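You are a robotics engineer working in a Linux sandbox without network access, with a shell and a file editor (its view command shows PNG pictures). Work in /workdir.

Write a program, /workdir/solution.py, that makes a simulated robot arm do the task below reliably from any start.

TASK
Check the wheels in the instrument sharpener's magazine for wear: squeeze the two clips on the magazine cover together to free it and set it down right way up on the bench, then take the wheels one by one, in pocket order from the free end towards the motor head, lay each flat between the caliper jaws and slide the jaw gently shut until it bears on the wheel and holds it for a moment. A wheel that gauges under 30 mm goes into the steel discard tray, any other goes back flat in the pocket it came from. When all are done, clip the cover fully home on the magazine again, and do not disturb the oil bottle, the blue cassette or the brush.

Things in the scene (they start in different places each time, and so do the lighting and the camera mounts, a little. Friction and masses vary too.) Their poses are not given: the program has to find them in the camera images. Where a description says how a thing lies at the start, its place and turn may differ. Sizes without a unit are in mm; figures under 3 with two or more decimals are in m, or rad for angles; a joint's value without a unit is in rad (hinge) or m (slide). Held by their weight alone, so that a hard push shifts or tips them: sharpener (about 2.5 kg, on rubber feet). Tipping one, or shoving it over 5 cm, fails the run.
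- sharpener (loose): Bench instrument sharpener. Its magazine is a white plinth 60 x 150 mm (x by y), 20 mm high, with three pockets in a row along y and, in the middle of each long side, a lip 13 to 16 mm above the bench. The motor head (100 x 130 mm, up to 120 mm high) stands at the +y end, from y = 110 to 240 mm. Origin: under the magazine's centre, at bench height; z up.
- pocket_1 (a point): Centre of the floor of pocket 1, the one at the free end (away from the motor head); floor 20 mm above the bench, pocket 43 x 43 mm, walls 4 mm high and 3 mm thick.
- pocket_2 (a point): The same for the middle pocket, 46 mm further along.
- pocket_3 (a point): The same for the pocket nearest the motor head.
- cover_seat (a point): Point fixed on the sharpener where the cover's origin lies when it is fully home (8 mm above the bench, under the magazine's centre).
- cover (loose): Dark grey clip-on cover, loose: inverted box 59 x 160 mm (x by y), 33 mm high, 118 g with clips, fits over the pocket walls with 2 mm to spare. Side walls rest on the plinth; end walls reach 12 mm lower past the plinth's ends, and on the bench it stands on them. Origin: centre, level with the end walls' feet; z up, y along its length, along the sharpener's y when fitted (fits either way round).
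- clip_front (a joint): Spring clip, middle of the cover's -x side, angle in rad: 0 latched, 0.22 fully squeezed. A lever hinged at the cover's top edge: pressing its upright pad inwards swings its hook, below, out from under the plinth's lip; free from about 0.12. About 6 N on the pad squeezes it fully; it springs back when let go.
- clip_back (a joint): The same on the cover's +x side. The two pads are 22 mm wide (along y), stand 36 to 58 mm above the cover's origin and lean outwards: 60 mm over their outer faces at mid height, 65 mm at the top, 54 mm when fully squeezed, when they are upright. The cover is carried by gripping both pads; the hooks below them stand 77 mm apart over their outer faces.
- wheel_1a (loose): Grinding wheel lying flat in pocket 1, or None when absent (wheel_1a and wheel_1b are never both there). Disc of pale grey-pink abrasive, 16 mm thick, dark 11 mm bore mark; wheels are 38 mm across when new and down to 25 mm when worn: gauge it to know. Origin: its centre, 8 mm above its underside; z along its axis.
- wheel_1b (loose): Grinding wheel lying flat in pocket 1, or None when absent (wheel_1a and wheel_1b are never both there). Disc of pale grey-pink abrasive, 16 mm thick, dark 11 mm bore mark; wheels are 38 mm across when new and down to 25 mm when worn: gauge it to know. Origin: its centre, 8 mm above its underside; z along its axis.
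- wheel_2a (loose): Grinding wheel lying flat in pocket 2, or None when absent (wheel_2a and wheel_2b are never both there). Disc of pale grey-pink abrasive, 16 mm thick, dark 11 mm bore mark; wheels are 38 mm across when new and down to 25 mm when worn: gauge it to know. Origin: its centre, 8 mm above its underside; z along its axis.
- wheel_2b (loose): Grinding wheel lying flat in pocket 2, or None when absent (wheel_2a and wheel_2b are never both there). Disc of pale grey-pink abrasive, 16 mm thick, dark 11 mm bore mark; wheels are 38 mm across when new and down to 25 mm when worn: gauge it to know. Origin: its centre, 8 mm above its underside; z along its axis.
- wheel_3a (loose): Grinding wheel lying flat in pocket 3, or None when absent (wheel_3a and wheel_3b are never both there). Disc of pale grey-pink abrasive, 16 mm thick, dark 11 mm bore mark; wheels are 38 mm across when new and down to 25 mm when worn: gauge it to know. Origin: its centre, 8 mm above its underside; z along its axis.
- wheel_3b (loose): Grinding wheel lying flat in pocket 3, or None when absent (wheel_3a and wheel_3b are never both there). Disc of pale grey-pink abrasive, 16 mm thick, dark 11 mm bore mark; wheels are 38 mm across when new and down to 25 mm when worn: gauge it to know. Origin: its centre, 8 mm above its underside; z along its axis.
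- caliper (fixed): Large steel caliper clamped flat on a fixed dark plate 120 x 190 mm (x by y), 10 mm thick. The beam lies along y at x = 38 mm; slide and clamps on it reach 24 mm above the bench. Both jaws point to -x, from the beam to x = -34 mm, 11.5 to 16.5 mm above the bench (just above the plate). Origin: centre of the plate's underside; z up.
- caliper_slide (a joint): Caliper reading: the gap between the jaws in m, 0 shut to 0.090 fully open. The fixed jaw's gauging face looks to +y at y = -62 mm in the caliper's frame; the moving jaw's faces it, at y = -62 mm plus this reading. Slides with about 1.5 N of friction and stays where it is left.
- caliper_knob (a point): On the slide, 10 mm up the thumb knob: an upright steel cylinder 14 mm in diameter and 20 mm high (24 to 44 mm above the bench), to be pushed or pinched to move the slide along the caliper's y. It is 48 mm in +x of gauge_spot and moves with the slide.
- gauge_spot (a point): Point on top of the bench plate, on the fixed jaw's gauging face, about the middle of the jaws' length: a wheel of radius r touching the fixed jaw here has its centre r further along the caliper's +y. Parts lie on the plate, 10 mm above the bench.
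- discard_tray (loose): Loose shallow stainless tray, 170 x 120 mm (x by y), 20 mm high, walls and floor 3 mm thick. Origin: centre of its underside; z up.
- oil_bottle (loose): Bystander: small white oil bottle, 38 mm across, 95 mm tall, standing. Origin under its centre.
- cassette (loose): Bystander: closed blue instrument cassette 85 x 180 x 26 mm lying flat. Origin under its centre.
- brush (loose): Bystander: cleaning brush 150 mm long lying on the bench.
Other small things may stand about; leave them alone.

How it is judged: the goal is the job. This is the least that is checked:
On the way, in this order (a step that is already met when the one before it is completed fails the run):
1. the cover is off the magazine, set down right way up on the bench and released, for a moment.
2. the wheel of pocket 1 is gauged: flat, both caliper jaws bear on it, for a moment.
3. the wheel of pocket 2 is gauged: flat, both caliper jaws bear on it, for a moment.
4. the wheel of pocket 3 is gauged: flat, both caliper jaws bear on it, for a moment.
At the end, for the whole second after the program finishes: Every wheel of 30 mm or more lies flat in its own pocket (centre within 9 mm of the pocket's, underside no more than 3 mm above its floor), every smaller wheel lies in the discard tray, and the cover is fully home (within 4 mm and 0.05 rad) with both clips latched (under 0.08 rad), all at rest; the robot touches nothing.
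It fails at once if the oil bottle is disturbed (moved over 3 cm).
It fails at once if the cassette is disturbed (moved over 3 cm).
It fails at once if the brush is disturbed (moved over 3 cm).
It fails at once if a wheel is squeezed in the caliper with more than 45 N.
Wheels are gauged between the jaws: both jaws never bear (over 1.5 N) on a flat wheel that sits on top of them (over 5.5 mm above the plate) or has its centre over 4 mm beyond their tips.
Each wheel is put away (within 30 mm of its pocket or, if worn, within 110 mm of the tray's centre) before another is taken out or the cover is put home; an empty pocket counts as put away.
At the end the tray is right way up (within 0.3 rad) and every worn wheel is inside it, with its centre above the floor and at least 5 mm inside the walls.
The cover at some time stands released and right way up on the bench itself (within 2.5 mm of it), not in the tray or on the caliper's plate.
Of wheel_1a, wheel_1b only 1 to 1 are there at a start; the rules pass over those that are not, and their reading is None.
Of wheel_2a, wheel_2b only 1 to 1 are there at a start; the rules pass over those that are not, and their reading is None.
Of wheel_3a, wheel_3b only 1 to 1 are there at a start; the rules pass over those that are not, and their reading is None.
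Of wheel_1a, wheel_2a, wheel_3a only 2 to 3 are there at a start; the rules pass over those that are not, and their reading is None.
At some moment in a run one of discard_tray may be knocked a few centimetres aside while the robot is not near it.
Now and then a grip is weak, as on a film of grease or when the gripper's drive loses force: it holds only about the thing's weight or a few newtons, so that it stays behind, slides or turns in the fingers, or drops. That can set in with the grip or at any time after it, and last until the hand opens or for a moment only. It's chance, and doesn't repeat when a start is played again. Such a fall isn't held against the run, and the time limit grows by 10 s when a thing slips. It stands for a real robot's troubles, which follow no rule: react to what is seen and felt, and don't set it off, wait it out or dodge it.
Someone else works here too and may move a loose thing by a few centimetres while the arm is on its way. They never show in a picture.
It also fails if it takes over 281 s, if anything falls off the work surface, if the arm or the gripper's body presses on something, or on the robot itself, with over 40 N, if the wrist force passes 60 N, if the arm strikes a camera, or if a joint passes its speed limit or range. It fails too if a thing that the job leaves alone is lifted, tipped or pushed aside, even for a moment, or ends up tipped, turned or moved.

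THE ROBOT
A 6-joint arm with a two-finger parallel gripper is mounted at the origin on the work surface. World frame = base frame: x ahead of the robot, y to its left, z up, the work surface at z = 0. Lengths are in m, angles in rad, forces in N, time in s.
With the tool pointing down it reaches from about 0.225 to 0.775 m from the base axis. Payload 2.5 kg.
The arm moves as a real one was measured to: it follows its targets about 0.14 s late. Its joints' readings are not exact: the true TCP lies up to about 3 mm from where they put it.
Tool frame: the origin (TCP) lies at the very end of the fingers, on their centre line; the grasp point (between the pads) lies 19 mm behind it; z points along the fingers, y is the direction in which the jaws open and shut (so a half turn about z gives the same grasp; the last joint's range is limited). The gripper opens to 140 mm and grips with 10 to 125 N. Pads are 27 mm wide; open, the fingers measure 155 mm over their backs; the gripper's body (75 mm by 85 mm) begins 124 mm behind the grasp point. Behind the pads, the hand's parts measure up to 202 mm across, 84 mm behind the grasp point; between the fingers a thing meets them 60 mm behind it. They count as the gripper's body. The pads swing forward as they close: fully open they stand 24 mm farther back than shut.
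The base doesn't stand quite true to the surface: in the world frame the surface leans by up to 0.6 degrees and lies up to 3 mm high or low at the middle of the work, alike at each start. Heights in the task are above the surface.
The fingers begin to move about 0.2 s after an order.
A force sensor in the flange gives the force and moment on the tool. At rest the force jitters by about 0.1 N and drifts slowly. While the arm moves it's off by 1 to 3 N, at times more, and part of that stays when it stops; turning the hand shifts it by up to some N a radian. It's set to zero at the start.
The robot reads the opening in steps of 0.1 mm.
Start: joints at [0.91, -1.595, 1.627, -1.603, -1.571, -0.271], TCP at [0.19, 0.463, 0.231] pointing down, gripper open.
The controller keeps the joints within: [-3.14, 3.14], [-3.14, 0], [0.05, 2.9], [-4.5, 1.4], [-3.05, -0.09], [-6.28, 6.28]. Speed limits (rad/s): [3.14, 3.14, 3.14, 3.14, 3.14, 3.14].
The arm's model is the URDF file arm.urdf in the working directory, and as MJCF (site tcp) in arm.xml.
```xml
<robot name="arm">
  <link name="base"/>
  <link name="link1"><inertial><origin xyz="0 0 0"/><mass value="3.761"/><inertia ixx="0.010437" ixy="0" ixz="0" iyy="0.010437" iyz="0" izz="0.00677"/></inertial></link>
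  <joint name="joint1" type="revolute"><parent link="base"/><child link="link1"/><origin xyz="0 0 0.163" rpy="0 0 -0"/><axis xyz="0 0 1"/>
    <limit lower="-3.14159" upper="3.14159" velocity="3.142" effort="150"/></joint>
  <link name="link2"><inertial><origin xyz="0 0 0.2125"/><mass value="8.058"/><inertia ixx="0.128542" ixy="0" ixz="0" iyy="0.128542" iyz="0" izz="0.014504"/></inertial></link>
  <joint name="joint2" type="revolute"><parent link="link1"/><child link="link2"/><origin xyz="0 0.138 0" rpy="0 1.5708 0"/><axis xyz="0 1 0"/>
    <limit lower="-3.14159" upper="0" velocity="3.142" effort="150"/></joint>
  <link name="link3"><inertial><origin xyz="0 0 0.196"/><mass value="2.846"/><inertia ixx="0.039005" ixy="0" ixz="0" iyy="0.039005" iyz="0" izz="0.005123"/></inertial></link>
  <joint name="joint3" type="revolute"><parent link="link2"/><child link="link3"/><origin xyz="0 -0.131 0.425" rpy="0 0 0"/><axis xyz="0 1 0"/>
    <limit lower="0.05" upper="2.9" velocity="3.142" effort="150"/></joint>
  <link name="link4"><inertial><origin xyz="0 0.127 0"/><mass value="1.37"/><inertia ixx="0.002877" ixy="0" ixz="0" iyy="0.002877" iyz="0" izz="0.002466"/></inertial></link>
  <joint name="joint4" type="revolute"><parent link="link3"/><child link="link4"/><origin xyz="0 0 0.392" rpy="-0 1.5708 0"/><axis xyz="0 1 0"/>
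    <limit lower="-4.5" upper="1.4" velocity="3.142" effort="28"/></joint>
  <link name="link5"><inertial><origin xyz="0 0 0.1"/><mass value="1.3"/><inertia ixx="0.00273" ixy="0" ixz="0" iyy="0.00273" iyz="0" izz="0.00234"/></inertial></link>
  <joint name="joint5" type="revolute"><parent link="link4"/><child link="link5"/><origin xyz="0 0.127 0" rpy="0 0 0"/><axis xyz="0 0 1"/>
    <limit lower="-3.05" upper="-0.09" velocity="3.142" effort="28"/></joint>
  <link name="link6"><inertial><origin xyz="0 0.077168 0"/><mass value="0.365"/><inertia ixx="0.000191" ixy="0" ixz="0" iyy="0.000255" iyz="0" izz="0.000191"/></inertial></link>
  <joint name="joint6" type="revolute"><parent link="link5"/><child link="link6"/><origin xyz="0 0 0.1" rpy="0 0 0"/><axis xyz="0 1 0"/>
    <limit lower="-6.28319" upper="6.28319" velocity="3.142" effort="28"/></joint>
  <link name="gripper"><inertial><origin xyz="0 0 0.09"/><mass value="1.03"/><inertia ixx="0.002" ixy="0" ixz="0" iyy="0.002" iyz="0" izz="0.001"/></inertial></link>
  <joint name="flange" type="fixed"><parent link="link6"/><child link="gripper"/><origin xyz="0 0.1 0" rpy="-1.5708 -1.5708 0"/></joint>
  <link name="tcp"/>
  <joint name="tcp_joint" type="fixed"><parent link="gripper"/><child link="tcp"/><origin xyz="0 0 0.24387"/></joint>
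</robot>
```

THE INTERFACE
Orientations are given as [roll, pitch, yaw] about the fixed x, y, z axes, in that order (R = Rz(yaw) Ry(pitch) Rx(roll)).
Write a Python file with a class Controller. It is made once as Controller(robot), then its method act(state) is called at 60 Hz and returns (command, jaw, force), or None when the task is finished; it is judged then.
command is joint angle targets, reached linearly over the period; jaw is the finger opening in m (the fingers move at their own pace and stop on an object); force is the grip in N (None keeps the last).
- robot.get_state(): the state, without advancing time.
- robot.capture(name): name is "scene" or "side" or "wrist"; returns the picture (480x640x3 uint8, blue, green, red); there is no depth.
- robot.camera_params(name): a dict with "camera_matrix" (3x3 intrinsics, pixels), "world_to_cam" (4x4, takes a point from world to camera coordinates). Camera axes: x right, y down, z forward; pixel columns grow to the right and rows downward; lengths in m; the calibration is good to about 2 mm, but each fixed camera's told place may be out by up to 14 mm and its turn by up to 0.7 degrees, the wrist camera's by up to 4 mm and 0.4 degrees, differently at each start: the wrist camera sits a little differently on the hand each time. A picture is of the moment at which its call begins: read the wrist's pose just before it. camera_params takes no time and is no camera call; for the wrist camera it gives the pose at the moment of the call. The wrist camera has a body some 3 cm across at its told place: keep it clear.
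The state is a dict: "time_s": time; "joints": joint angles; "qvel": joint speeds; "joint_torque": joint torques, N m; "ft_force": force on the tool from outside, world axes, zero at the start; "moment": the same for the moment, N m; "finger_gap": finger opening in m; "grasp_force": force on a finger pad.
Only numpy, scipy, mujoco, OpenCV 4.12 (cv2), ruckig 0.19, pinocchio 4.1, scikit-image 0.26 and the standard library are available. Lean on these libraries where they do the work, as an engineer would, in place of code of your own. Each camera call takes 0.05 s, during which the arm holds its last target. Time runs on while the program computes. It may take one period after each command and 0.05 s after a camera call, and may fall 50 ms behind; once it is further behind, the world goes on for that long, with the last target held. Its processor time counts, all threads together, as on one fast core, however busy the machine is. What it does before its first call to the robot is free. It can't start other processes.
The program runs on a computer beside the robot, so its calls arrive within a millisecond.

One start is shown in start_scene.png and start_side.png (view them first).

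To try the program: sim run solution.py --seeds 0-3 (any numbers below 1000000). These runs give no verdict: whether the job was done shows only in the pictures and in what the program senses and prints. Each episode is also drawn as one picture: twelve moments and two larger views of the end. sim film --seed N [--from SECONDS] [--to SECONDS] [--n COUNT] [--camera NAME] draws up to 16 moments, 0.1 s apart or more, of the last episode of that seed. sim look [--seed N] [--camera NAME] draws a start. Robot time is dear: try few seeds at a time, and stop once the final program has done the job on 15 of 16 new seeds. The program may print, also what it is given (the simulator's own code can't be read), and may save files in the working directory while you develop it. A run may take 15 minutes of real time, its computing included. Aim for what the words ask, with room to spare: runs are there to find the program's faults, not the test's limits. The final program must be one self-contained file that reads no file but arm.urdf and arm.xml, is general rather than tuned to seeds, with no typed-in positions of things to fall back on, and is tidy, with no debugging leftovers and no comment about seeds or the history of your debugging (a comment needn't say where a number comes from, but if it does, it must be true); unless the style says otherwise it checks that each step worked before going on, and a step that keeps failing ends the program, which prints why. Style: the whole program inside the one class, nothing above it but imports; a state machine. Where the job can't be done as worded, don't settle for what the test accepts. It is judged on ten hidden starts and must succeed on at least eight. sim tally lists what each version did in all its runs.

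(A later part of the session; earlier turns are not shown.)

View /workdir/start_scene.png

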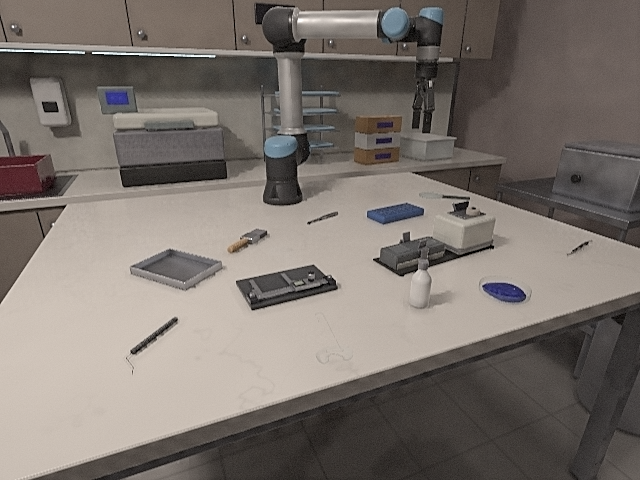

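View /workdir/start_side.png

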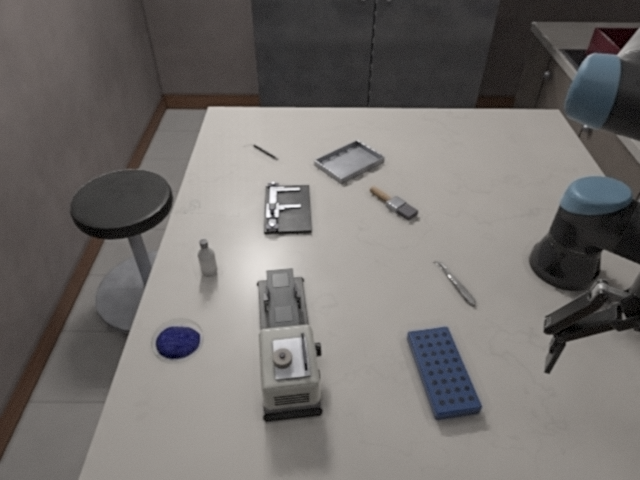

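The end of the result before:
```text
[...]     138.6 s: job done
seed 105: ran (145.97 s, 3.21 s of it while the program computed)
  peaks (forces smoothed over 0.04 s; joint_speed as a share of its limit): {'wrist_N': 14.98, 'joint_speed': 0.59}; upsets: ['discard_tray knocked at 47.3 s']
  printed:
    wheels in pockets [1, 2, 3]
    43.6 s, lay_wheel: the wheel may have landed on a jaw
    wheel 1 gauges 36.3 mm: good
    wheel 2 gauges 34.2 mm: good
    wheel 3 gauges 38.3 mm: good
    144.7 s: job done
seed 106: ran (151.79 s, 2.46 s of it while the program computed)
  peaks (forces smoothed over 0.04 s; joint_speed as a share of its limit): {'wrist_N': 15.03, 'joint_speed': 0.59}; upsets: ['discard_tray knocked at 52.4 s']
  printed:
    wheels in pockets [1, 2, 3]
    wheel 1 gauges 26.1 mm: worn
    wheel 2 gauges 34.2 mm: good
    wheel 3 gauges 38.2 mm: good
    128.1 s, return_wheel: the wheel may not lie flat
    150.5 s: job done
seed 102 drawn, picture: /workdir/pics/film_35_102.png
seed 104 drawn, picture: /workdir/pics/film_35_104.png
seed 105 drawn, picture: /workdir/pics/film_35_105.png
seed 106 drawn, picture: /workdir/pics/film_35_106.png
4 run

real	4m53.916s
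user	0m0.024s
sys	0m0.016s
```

```bash
cd /workdir && sim film --seed 105 --from 37.5 --to 45 --n 16 --camera wrist; sim film --seed 106 --from 120 --to 129 --n 16 --camera wrist
```

```text
picture: /workdir/pics/part_2_105.png
picture: /workdir/pics/part_3_106.png
```

View /workdir/pics/part_2_105.png

View /workdir/pics/part_3_106.png

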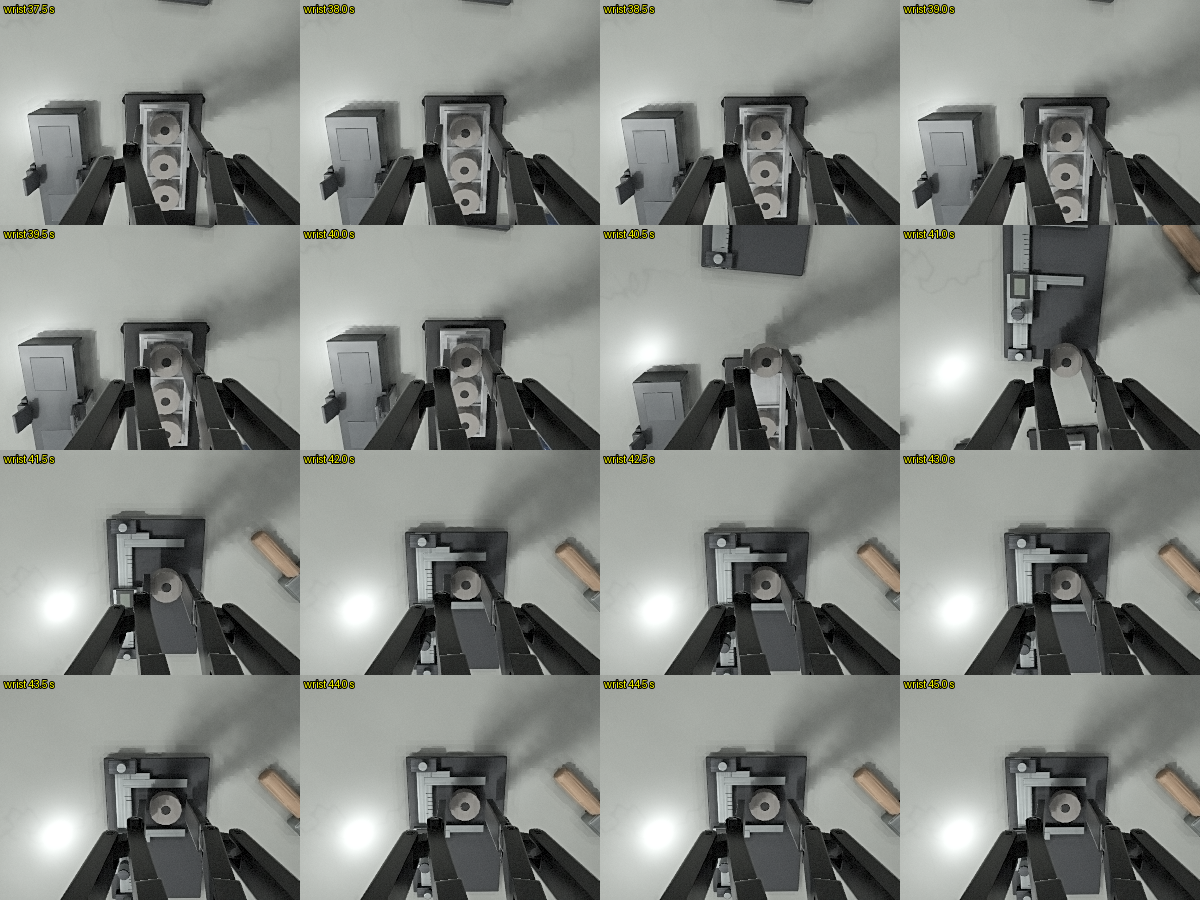

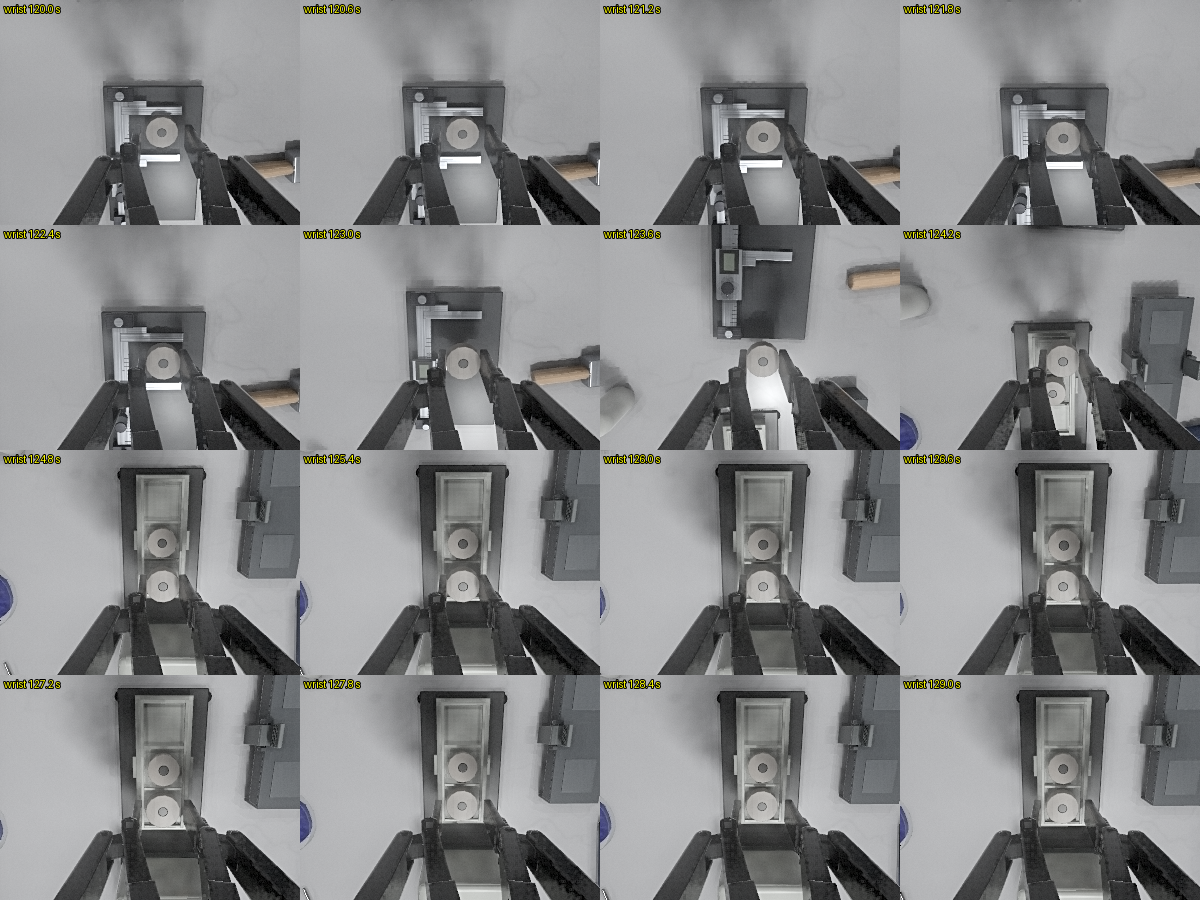

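```bash
cd /workdir && time sim run solution.py --seeds 107-110
```

```text
seed 107: ran (151.6 s, 2.73 s of it while the program computed)
  peaks (forces smoothed over 0.04 s; joint_speed as a share of its limit): {'wrist_N': 16.29, 'joint_speed': 0.6}; upsets: ['discard_tray knocked at 18.9 s']
  printed:
    wheels in pockets [1, 2, 3]
    wheel 1 gauges 26.1 mm: worn
    59.8 s, grip_wheel: no firm grip on the wheel
    wheel 2 gauges 34.2 mm: good
    wheel 3 gauges 25.0 mm: worn
    150.3 s: job done
seed 108: ran (145.47 s, 2.67 s of it while the program computed)
  peaks (forces smoothed over 0.04 s; joint_speed as a share of its limit): {'wrist_N': 14.82, 'joint_speed': 0.6}; upsets: ['discard_tray knocked at 35.5 s', 'discard_tray was moved 27 mm at 61.0 s']
  printed:
    wheels in pockets [1, 2, 3]
    wheel 1 gauges 26.0 mm: worn
    wheel 2 gauges 34.1 mm: good
    wheel 3 gauges 38.2 mm: good
    144.2 s: job done
seed 109: ran (148.62 s, 2.07 s of it while the program computed)
  peaks (forces smoothed over 0.04 s; joint_speed as a share of its limit): {'wrist_N': 19.98, 'joint_speed': 0.61}
  printed:
    wheels in pockets [1, 2, 3]
    wheel 1 gauges 26.0 mm: worn
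    71.4 s, grip_wheel: no firm grip on the wheel
    wheel 2 gauges 34.1 mm: good
    wheel 3 gauges 25.0 mm: worn
    147.3 s: job done
seed 110: ran (124.5 s, 2.43 s of it while the program computed)
  peaks (forces smoothed over 0.04 s; joint_speed as a share of its limit): {'wrist_N': 15.2, 'joint_speed': 0.59}; upsets: ['discard_tray knocked at 40.9 s']
  printed:
    wheels in pockets [1, 2]
    39.2 s, grip_wheel: no firm grip on the wheel
    wheel 1 gauges 26.0 mm: worn
    63.3 s, grip_wheel: no firm grip on the wheel
    wheel 2 gauges 27.0 mm: worn
    123.2 s: job done
seed 107 drawn, picture: /workdir/pics/film_39_107.png
seed 108 drawn, picture: /workdir/pics/film_39_108.png
seed 109 drawn, picture: /workdir/pics/film_39_109.png
seed 110 drawn, picture: /workdir/pics/film_39_110.png
4 run

real	4m20.965s
user	0m0.037s
sys	0m0.016s
```

```bash
cd /workdir && cat > dev/ends.py <<'E'
import sys,cv2,glob,numpy as np
rows=[]
for s in sys.argv[1:]:
    f=sorted(glob.glob(f'pics/film_*_{s}.png'),key=lambda n:int(n.split('_')[1]))[-1]; im=cv2.imread(f)
    r=np.hstack([im[675:1125],cv2.resize(im[450:675,900:1200],(600,450),interpolation=cv2.INTER_CUBIC)]); cv2.putText(r,s,(200,30),0,1,(0,0,255),2); rows.append(r)
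cv2.imwrite('m.png',np.vstack(rows))
E
python3 dev/ends.py 102 104 105 106 && cp m.png m1.png && python3 dev/ends.py 107 108 109 110
```

View /workdir/m1.png

View /workdir/m.png

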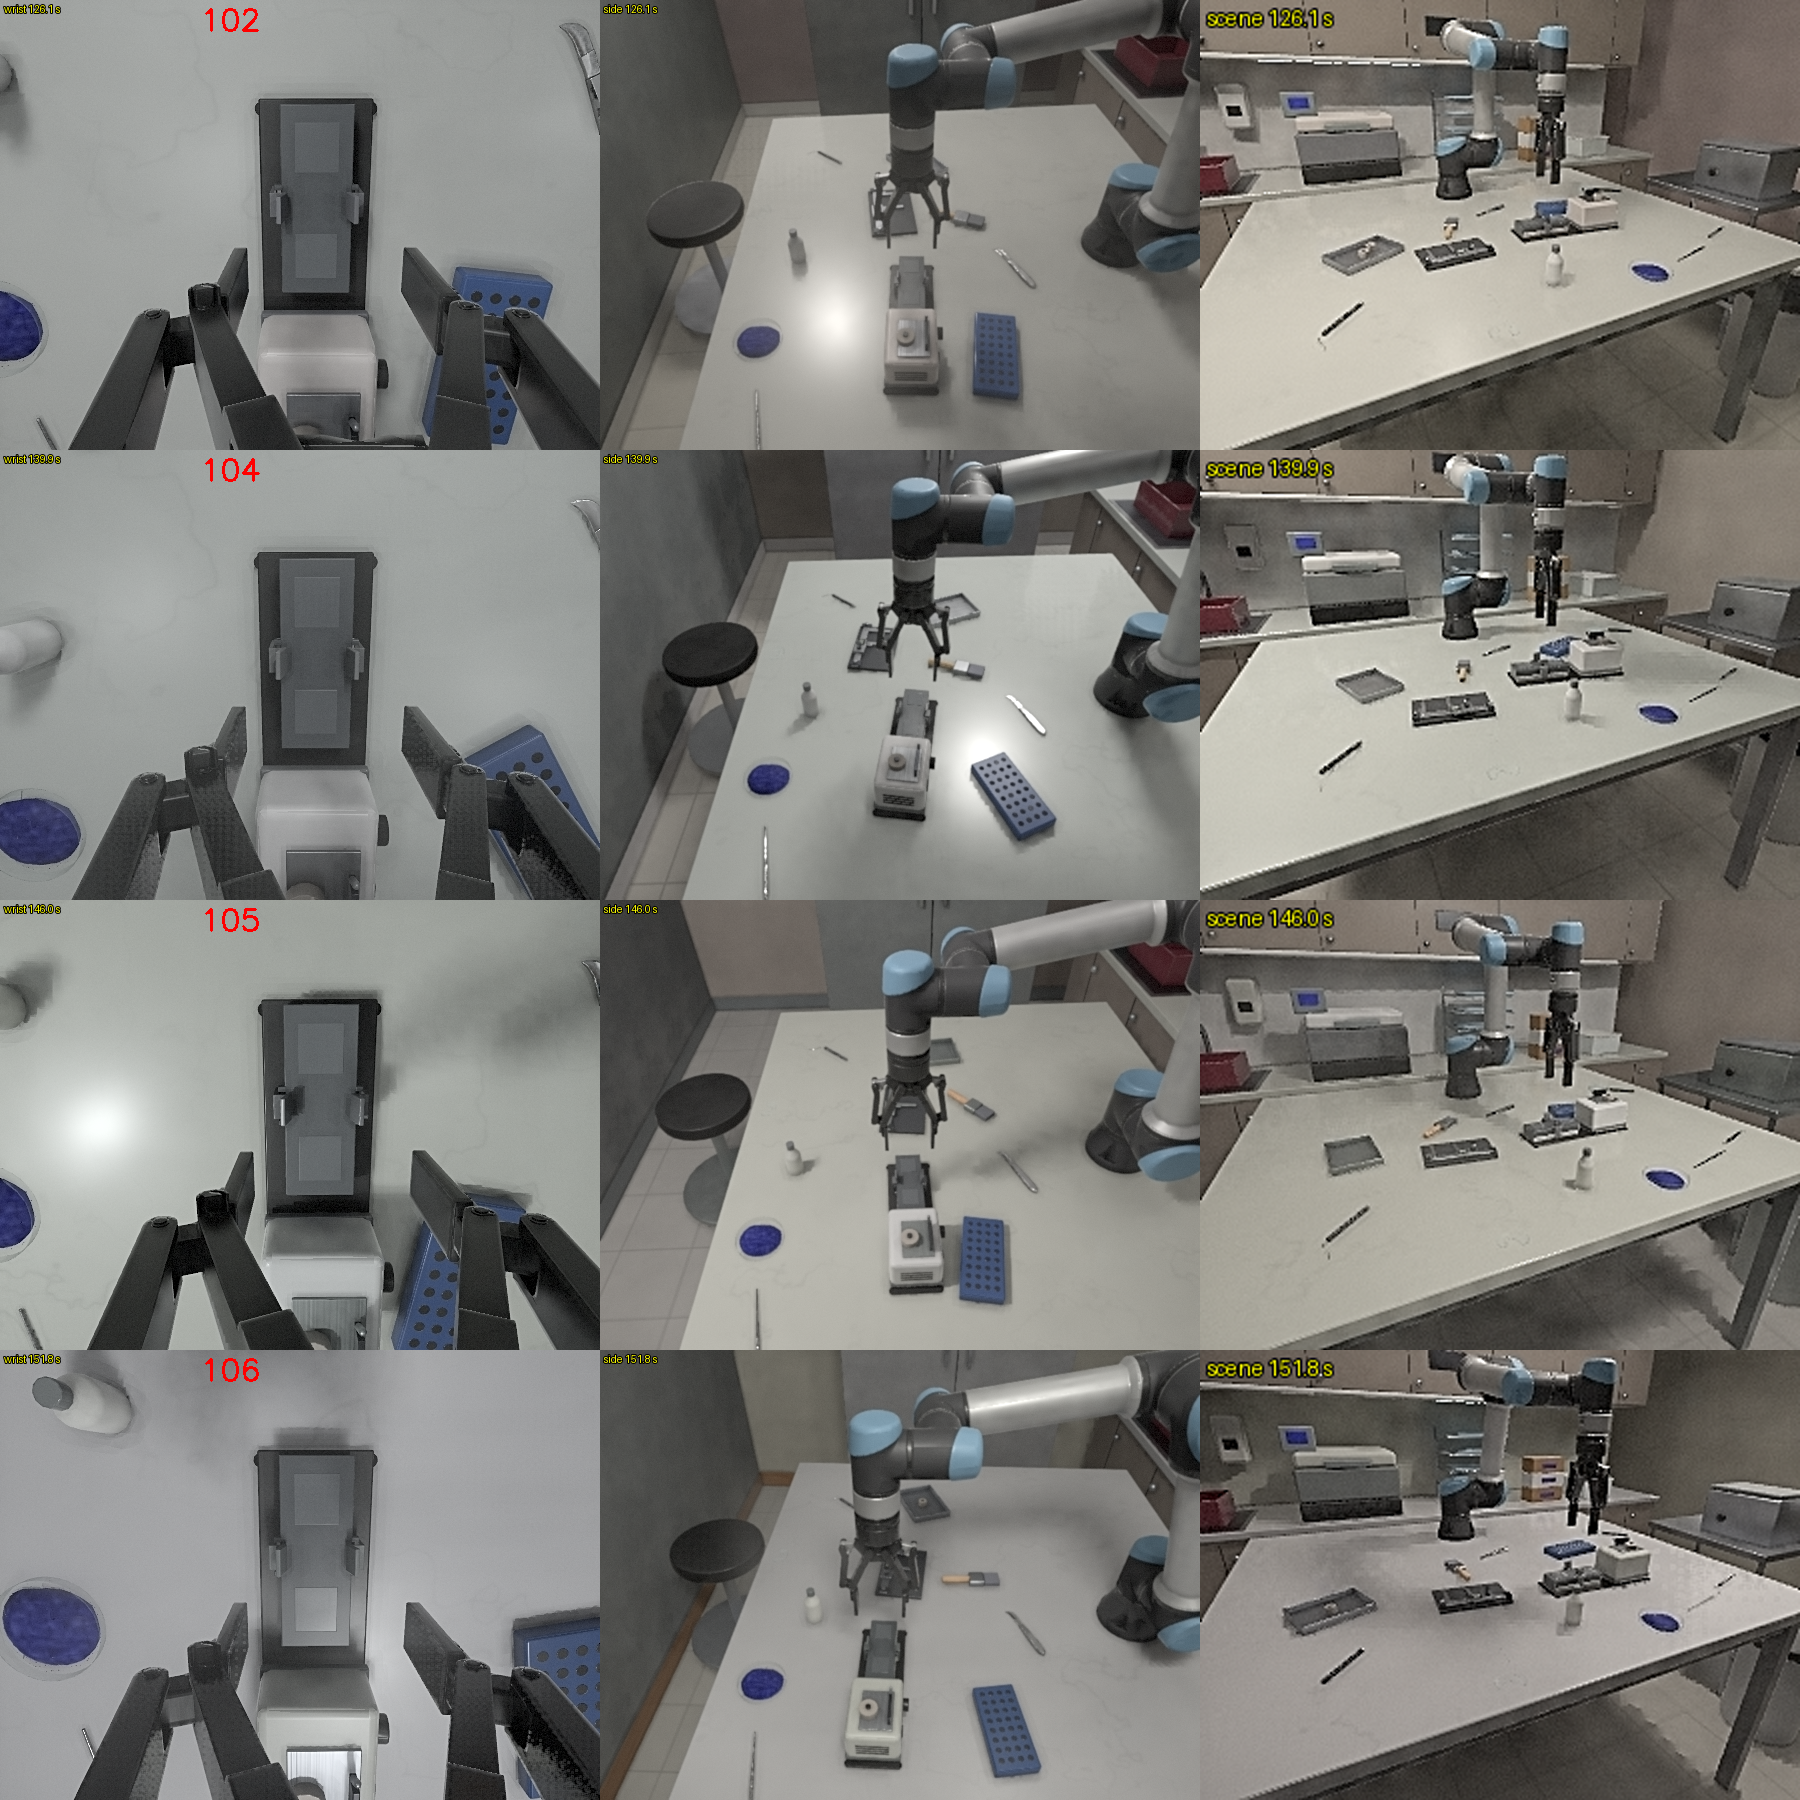

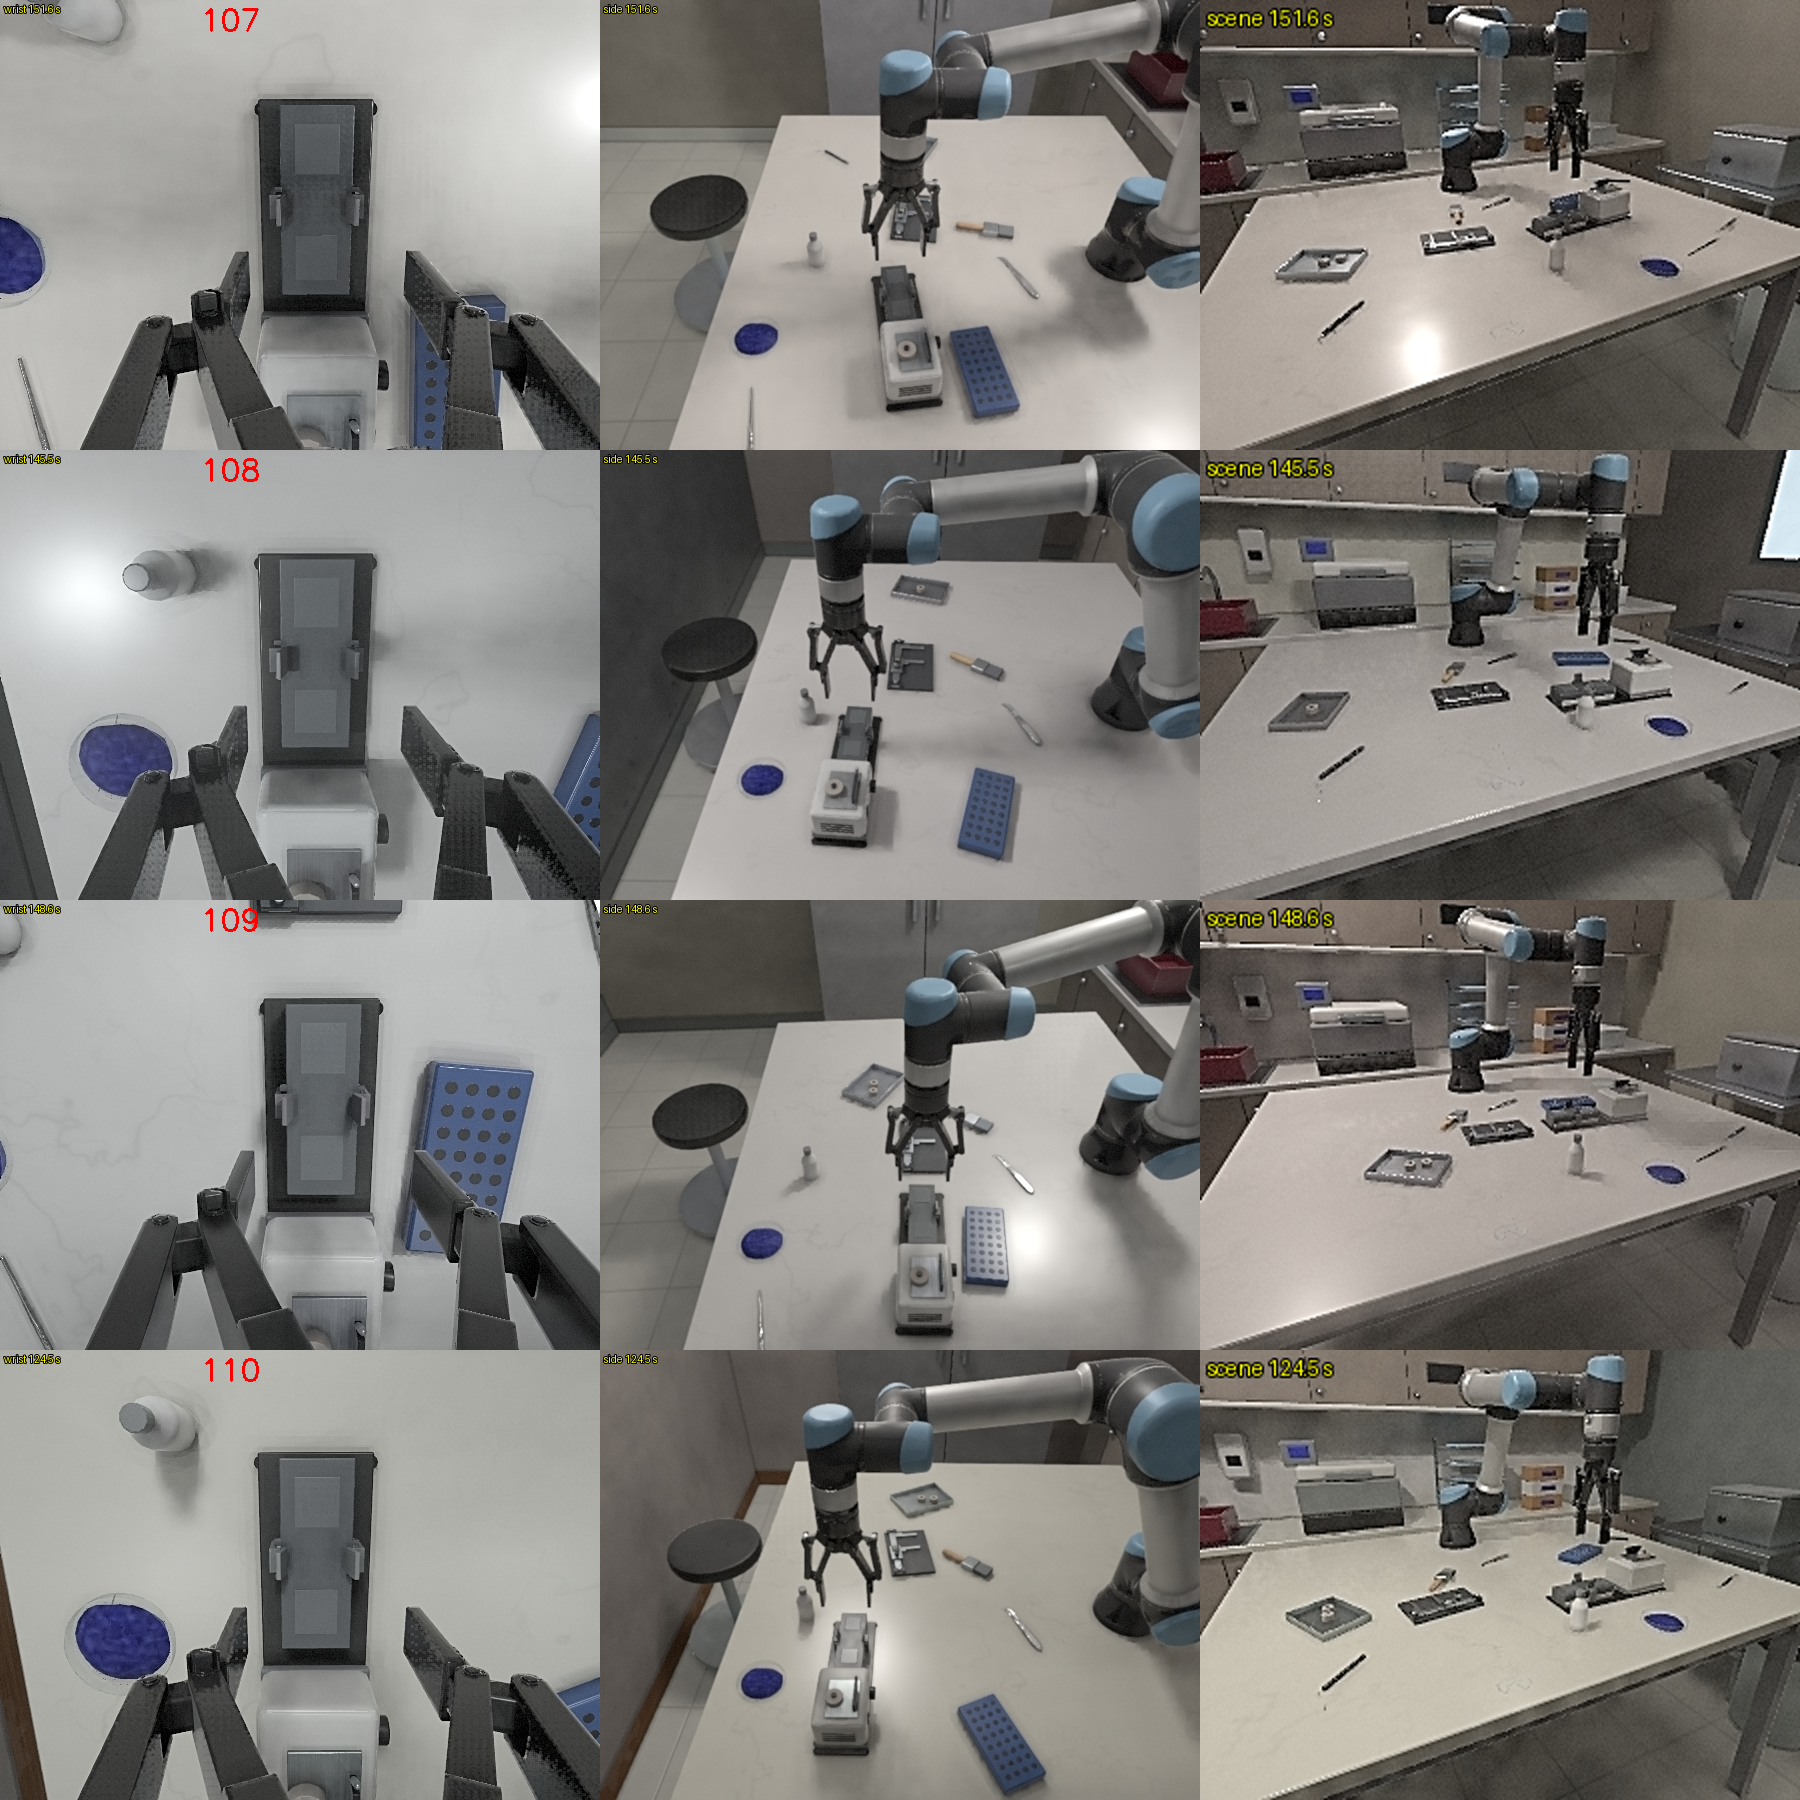

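```bash
cd /workdir && time sim run solution.py --seeds 111-114
```

```text
seed 111: ran (146.93 s, 3.1 s of it while the program computed)
  peaks (forces smoothed over 0.04 s; joint_speed as a share of its limit): {'wrist_N': 13.5, 'joint_speed': 0.59}; upsets: ['discard_tray knocked at 24.4 s']
  printed:
    wheels in pockets [1, 2, 3]
    wheel 1 gauges 26.0 mm: worn
    wheel 2 gauges 34.1 mm: good
    wheel 3 gauges 38.2 mm: good
    145.6 s: job done
seed 112: ran (118.66 s, 4.78 s of it while the program computed)
  peaks (forces smoothed over 0.04 s; joint_speed as a share of its limit): {'wrist_N': 22.13, 'joint_speed': 0.61}; upsets: ['discard_tray knocked at 33.0 s']
  printed:
    wheels in pockets [1, 2]
    wheel 1 gauges 26.1 mm: worn
    wheel 2 gauges 34.2 mm: good
    117.4 s: job done
seed 113: ran (116.11 s, 2.41 s of it while the program computed)
  peaks (forces smoothed over 0.04 s; joint_speed as a share of its limit): {'wrist_N': 16.51, 'joint_speed': 0.59}
  printed:
    wheels in pockets [1, 2]
    wheel 1 gauges 26.1 mm: worn
    wheel 2 gauges 27.1 mm: worn
    114.8 s: job done
seed 114: ran (146.48 s, 2.82 s of it while the program computed)
  peaks (forces smoothed over 0.04 s; joint_speed as a share of its limit): {'wrist_N': 12.85, 'joint_speed': 0.59}; upsets: ['discard_tray knocked at 51.6 s']
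  printed:
    wheels in pockets [1, 2, 3]
    wheel 1 gauges 26.2 mm: worn
    wheel 2 gauges 27.2 mm: worn
    wheel 3 gauges 38.4 mm: good
    145.2 s: job done
seed 111 drawn, picture: /workdir/pics/film_43_111.png
seed 112 drawn, picture: /workdir/pics/film_43_112.png
seed 113 drawn, picture: /workdir/pics/film_43_113.png
seed 114 drawn, picture: /workdir/pics/film_43_114.png
4 run

real	4m47.594s
user	0m0.036s
sys	0m0.008s
```

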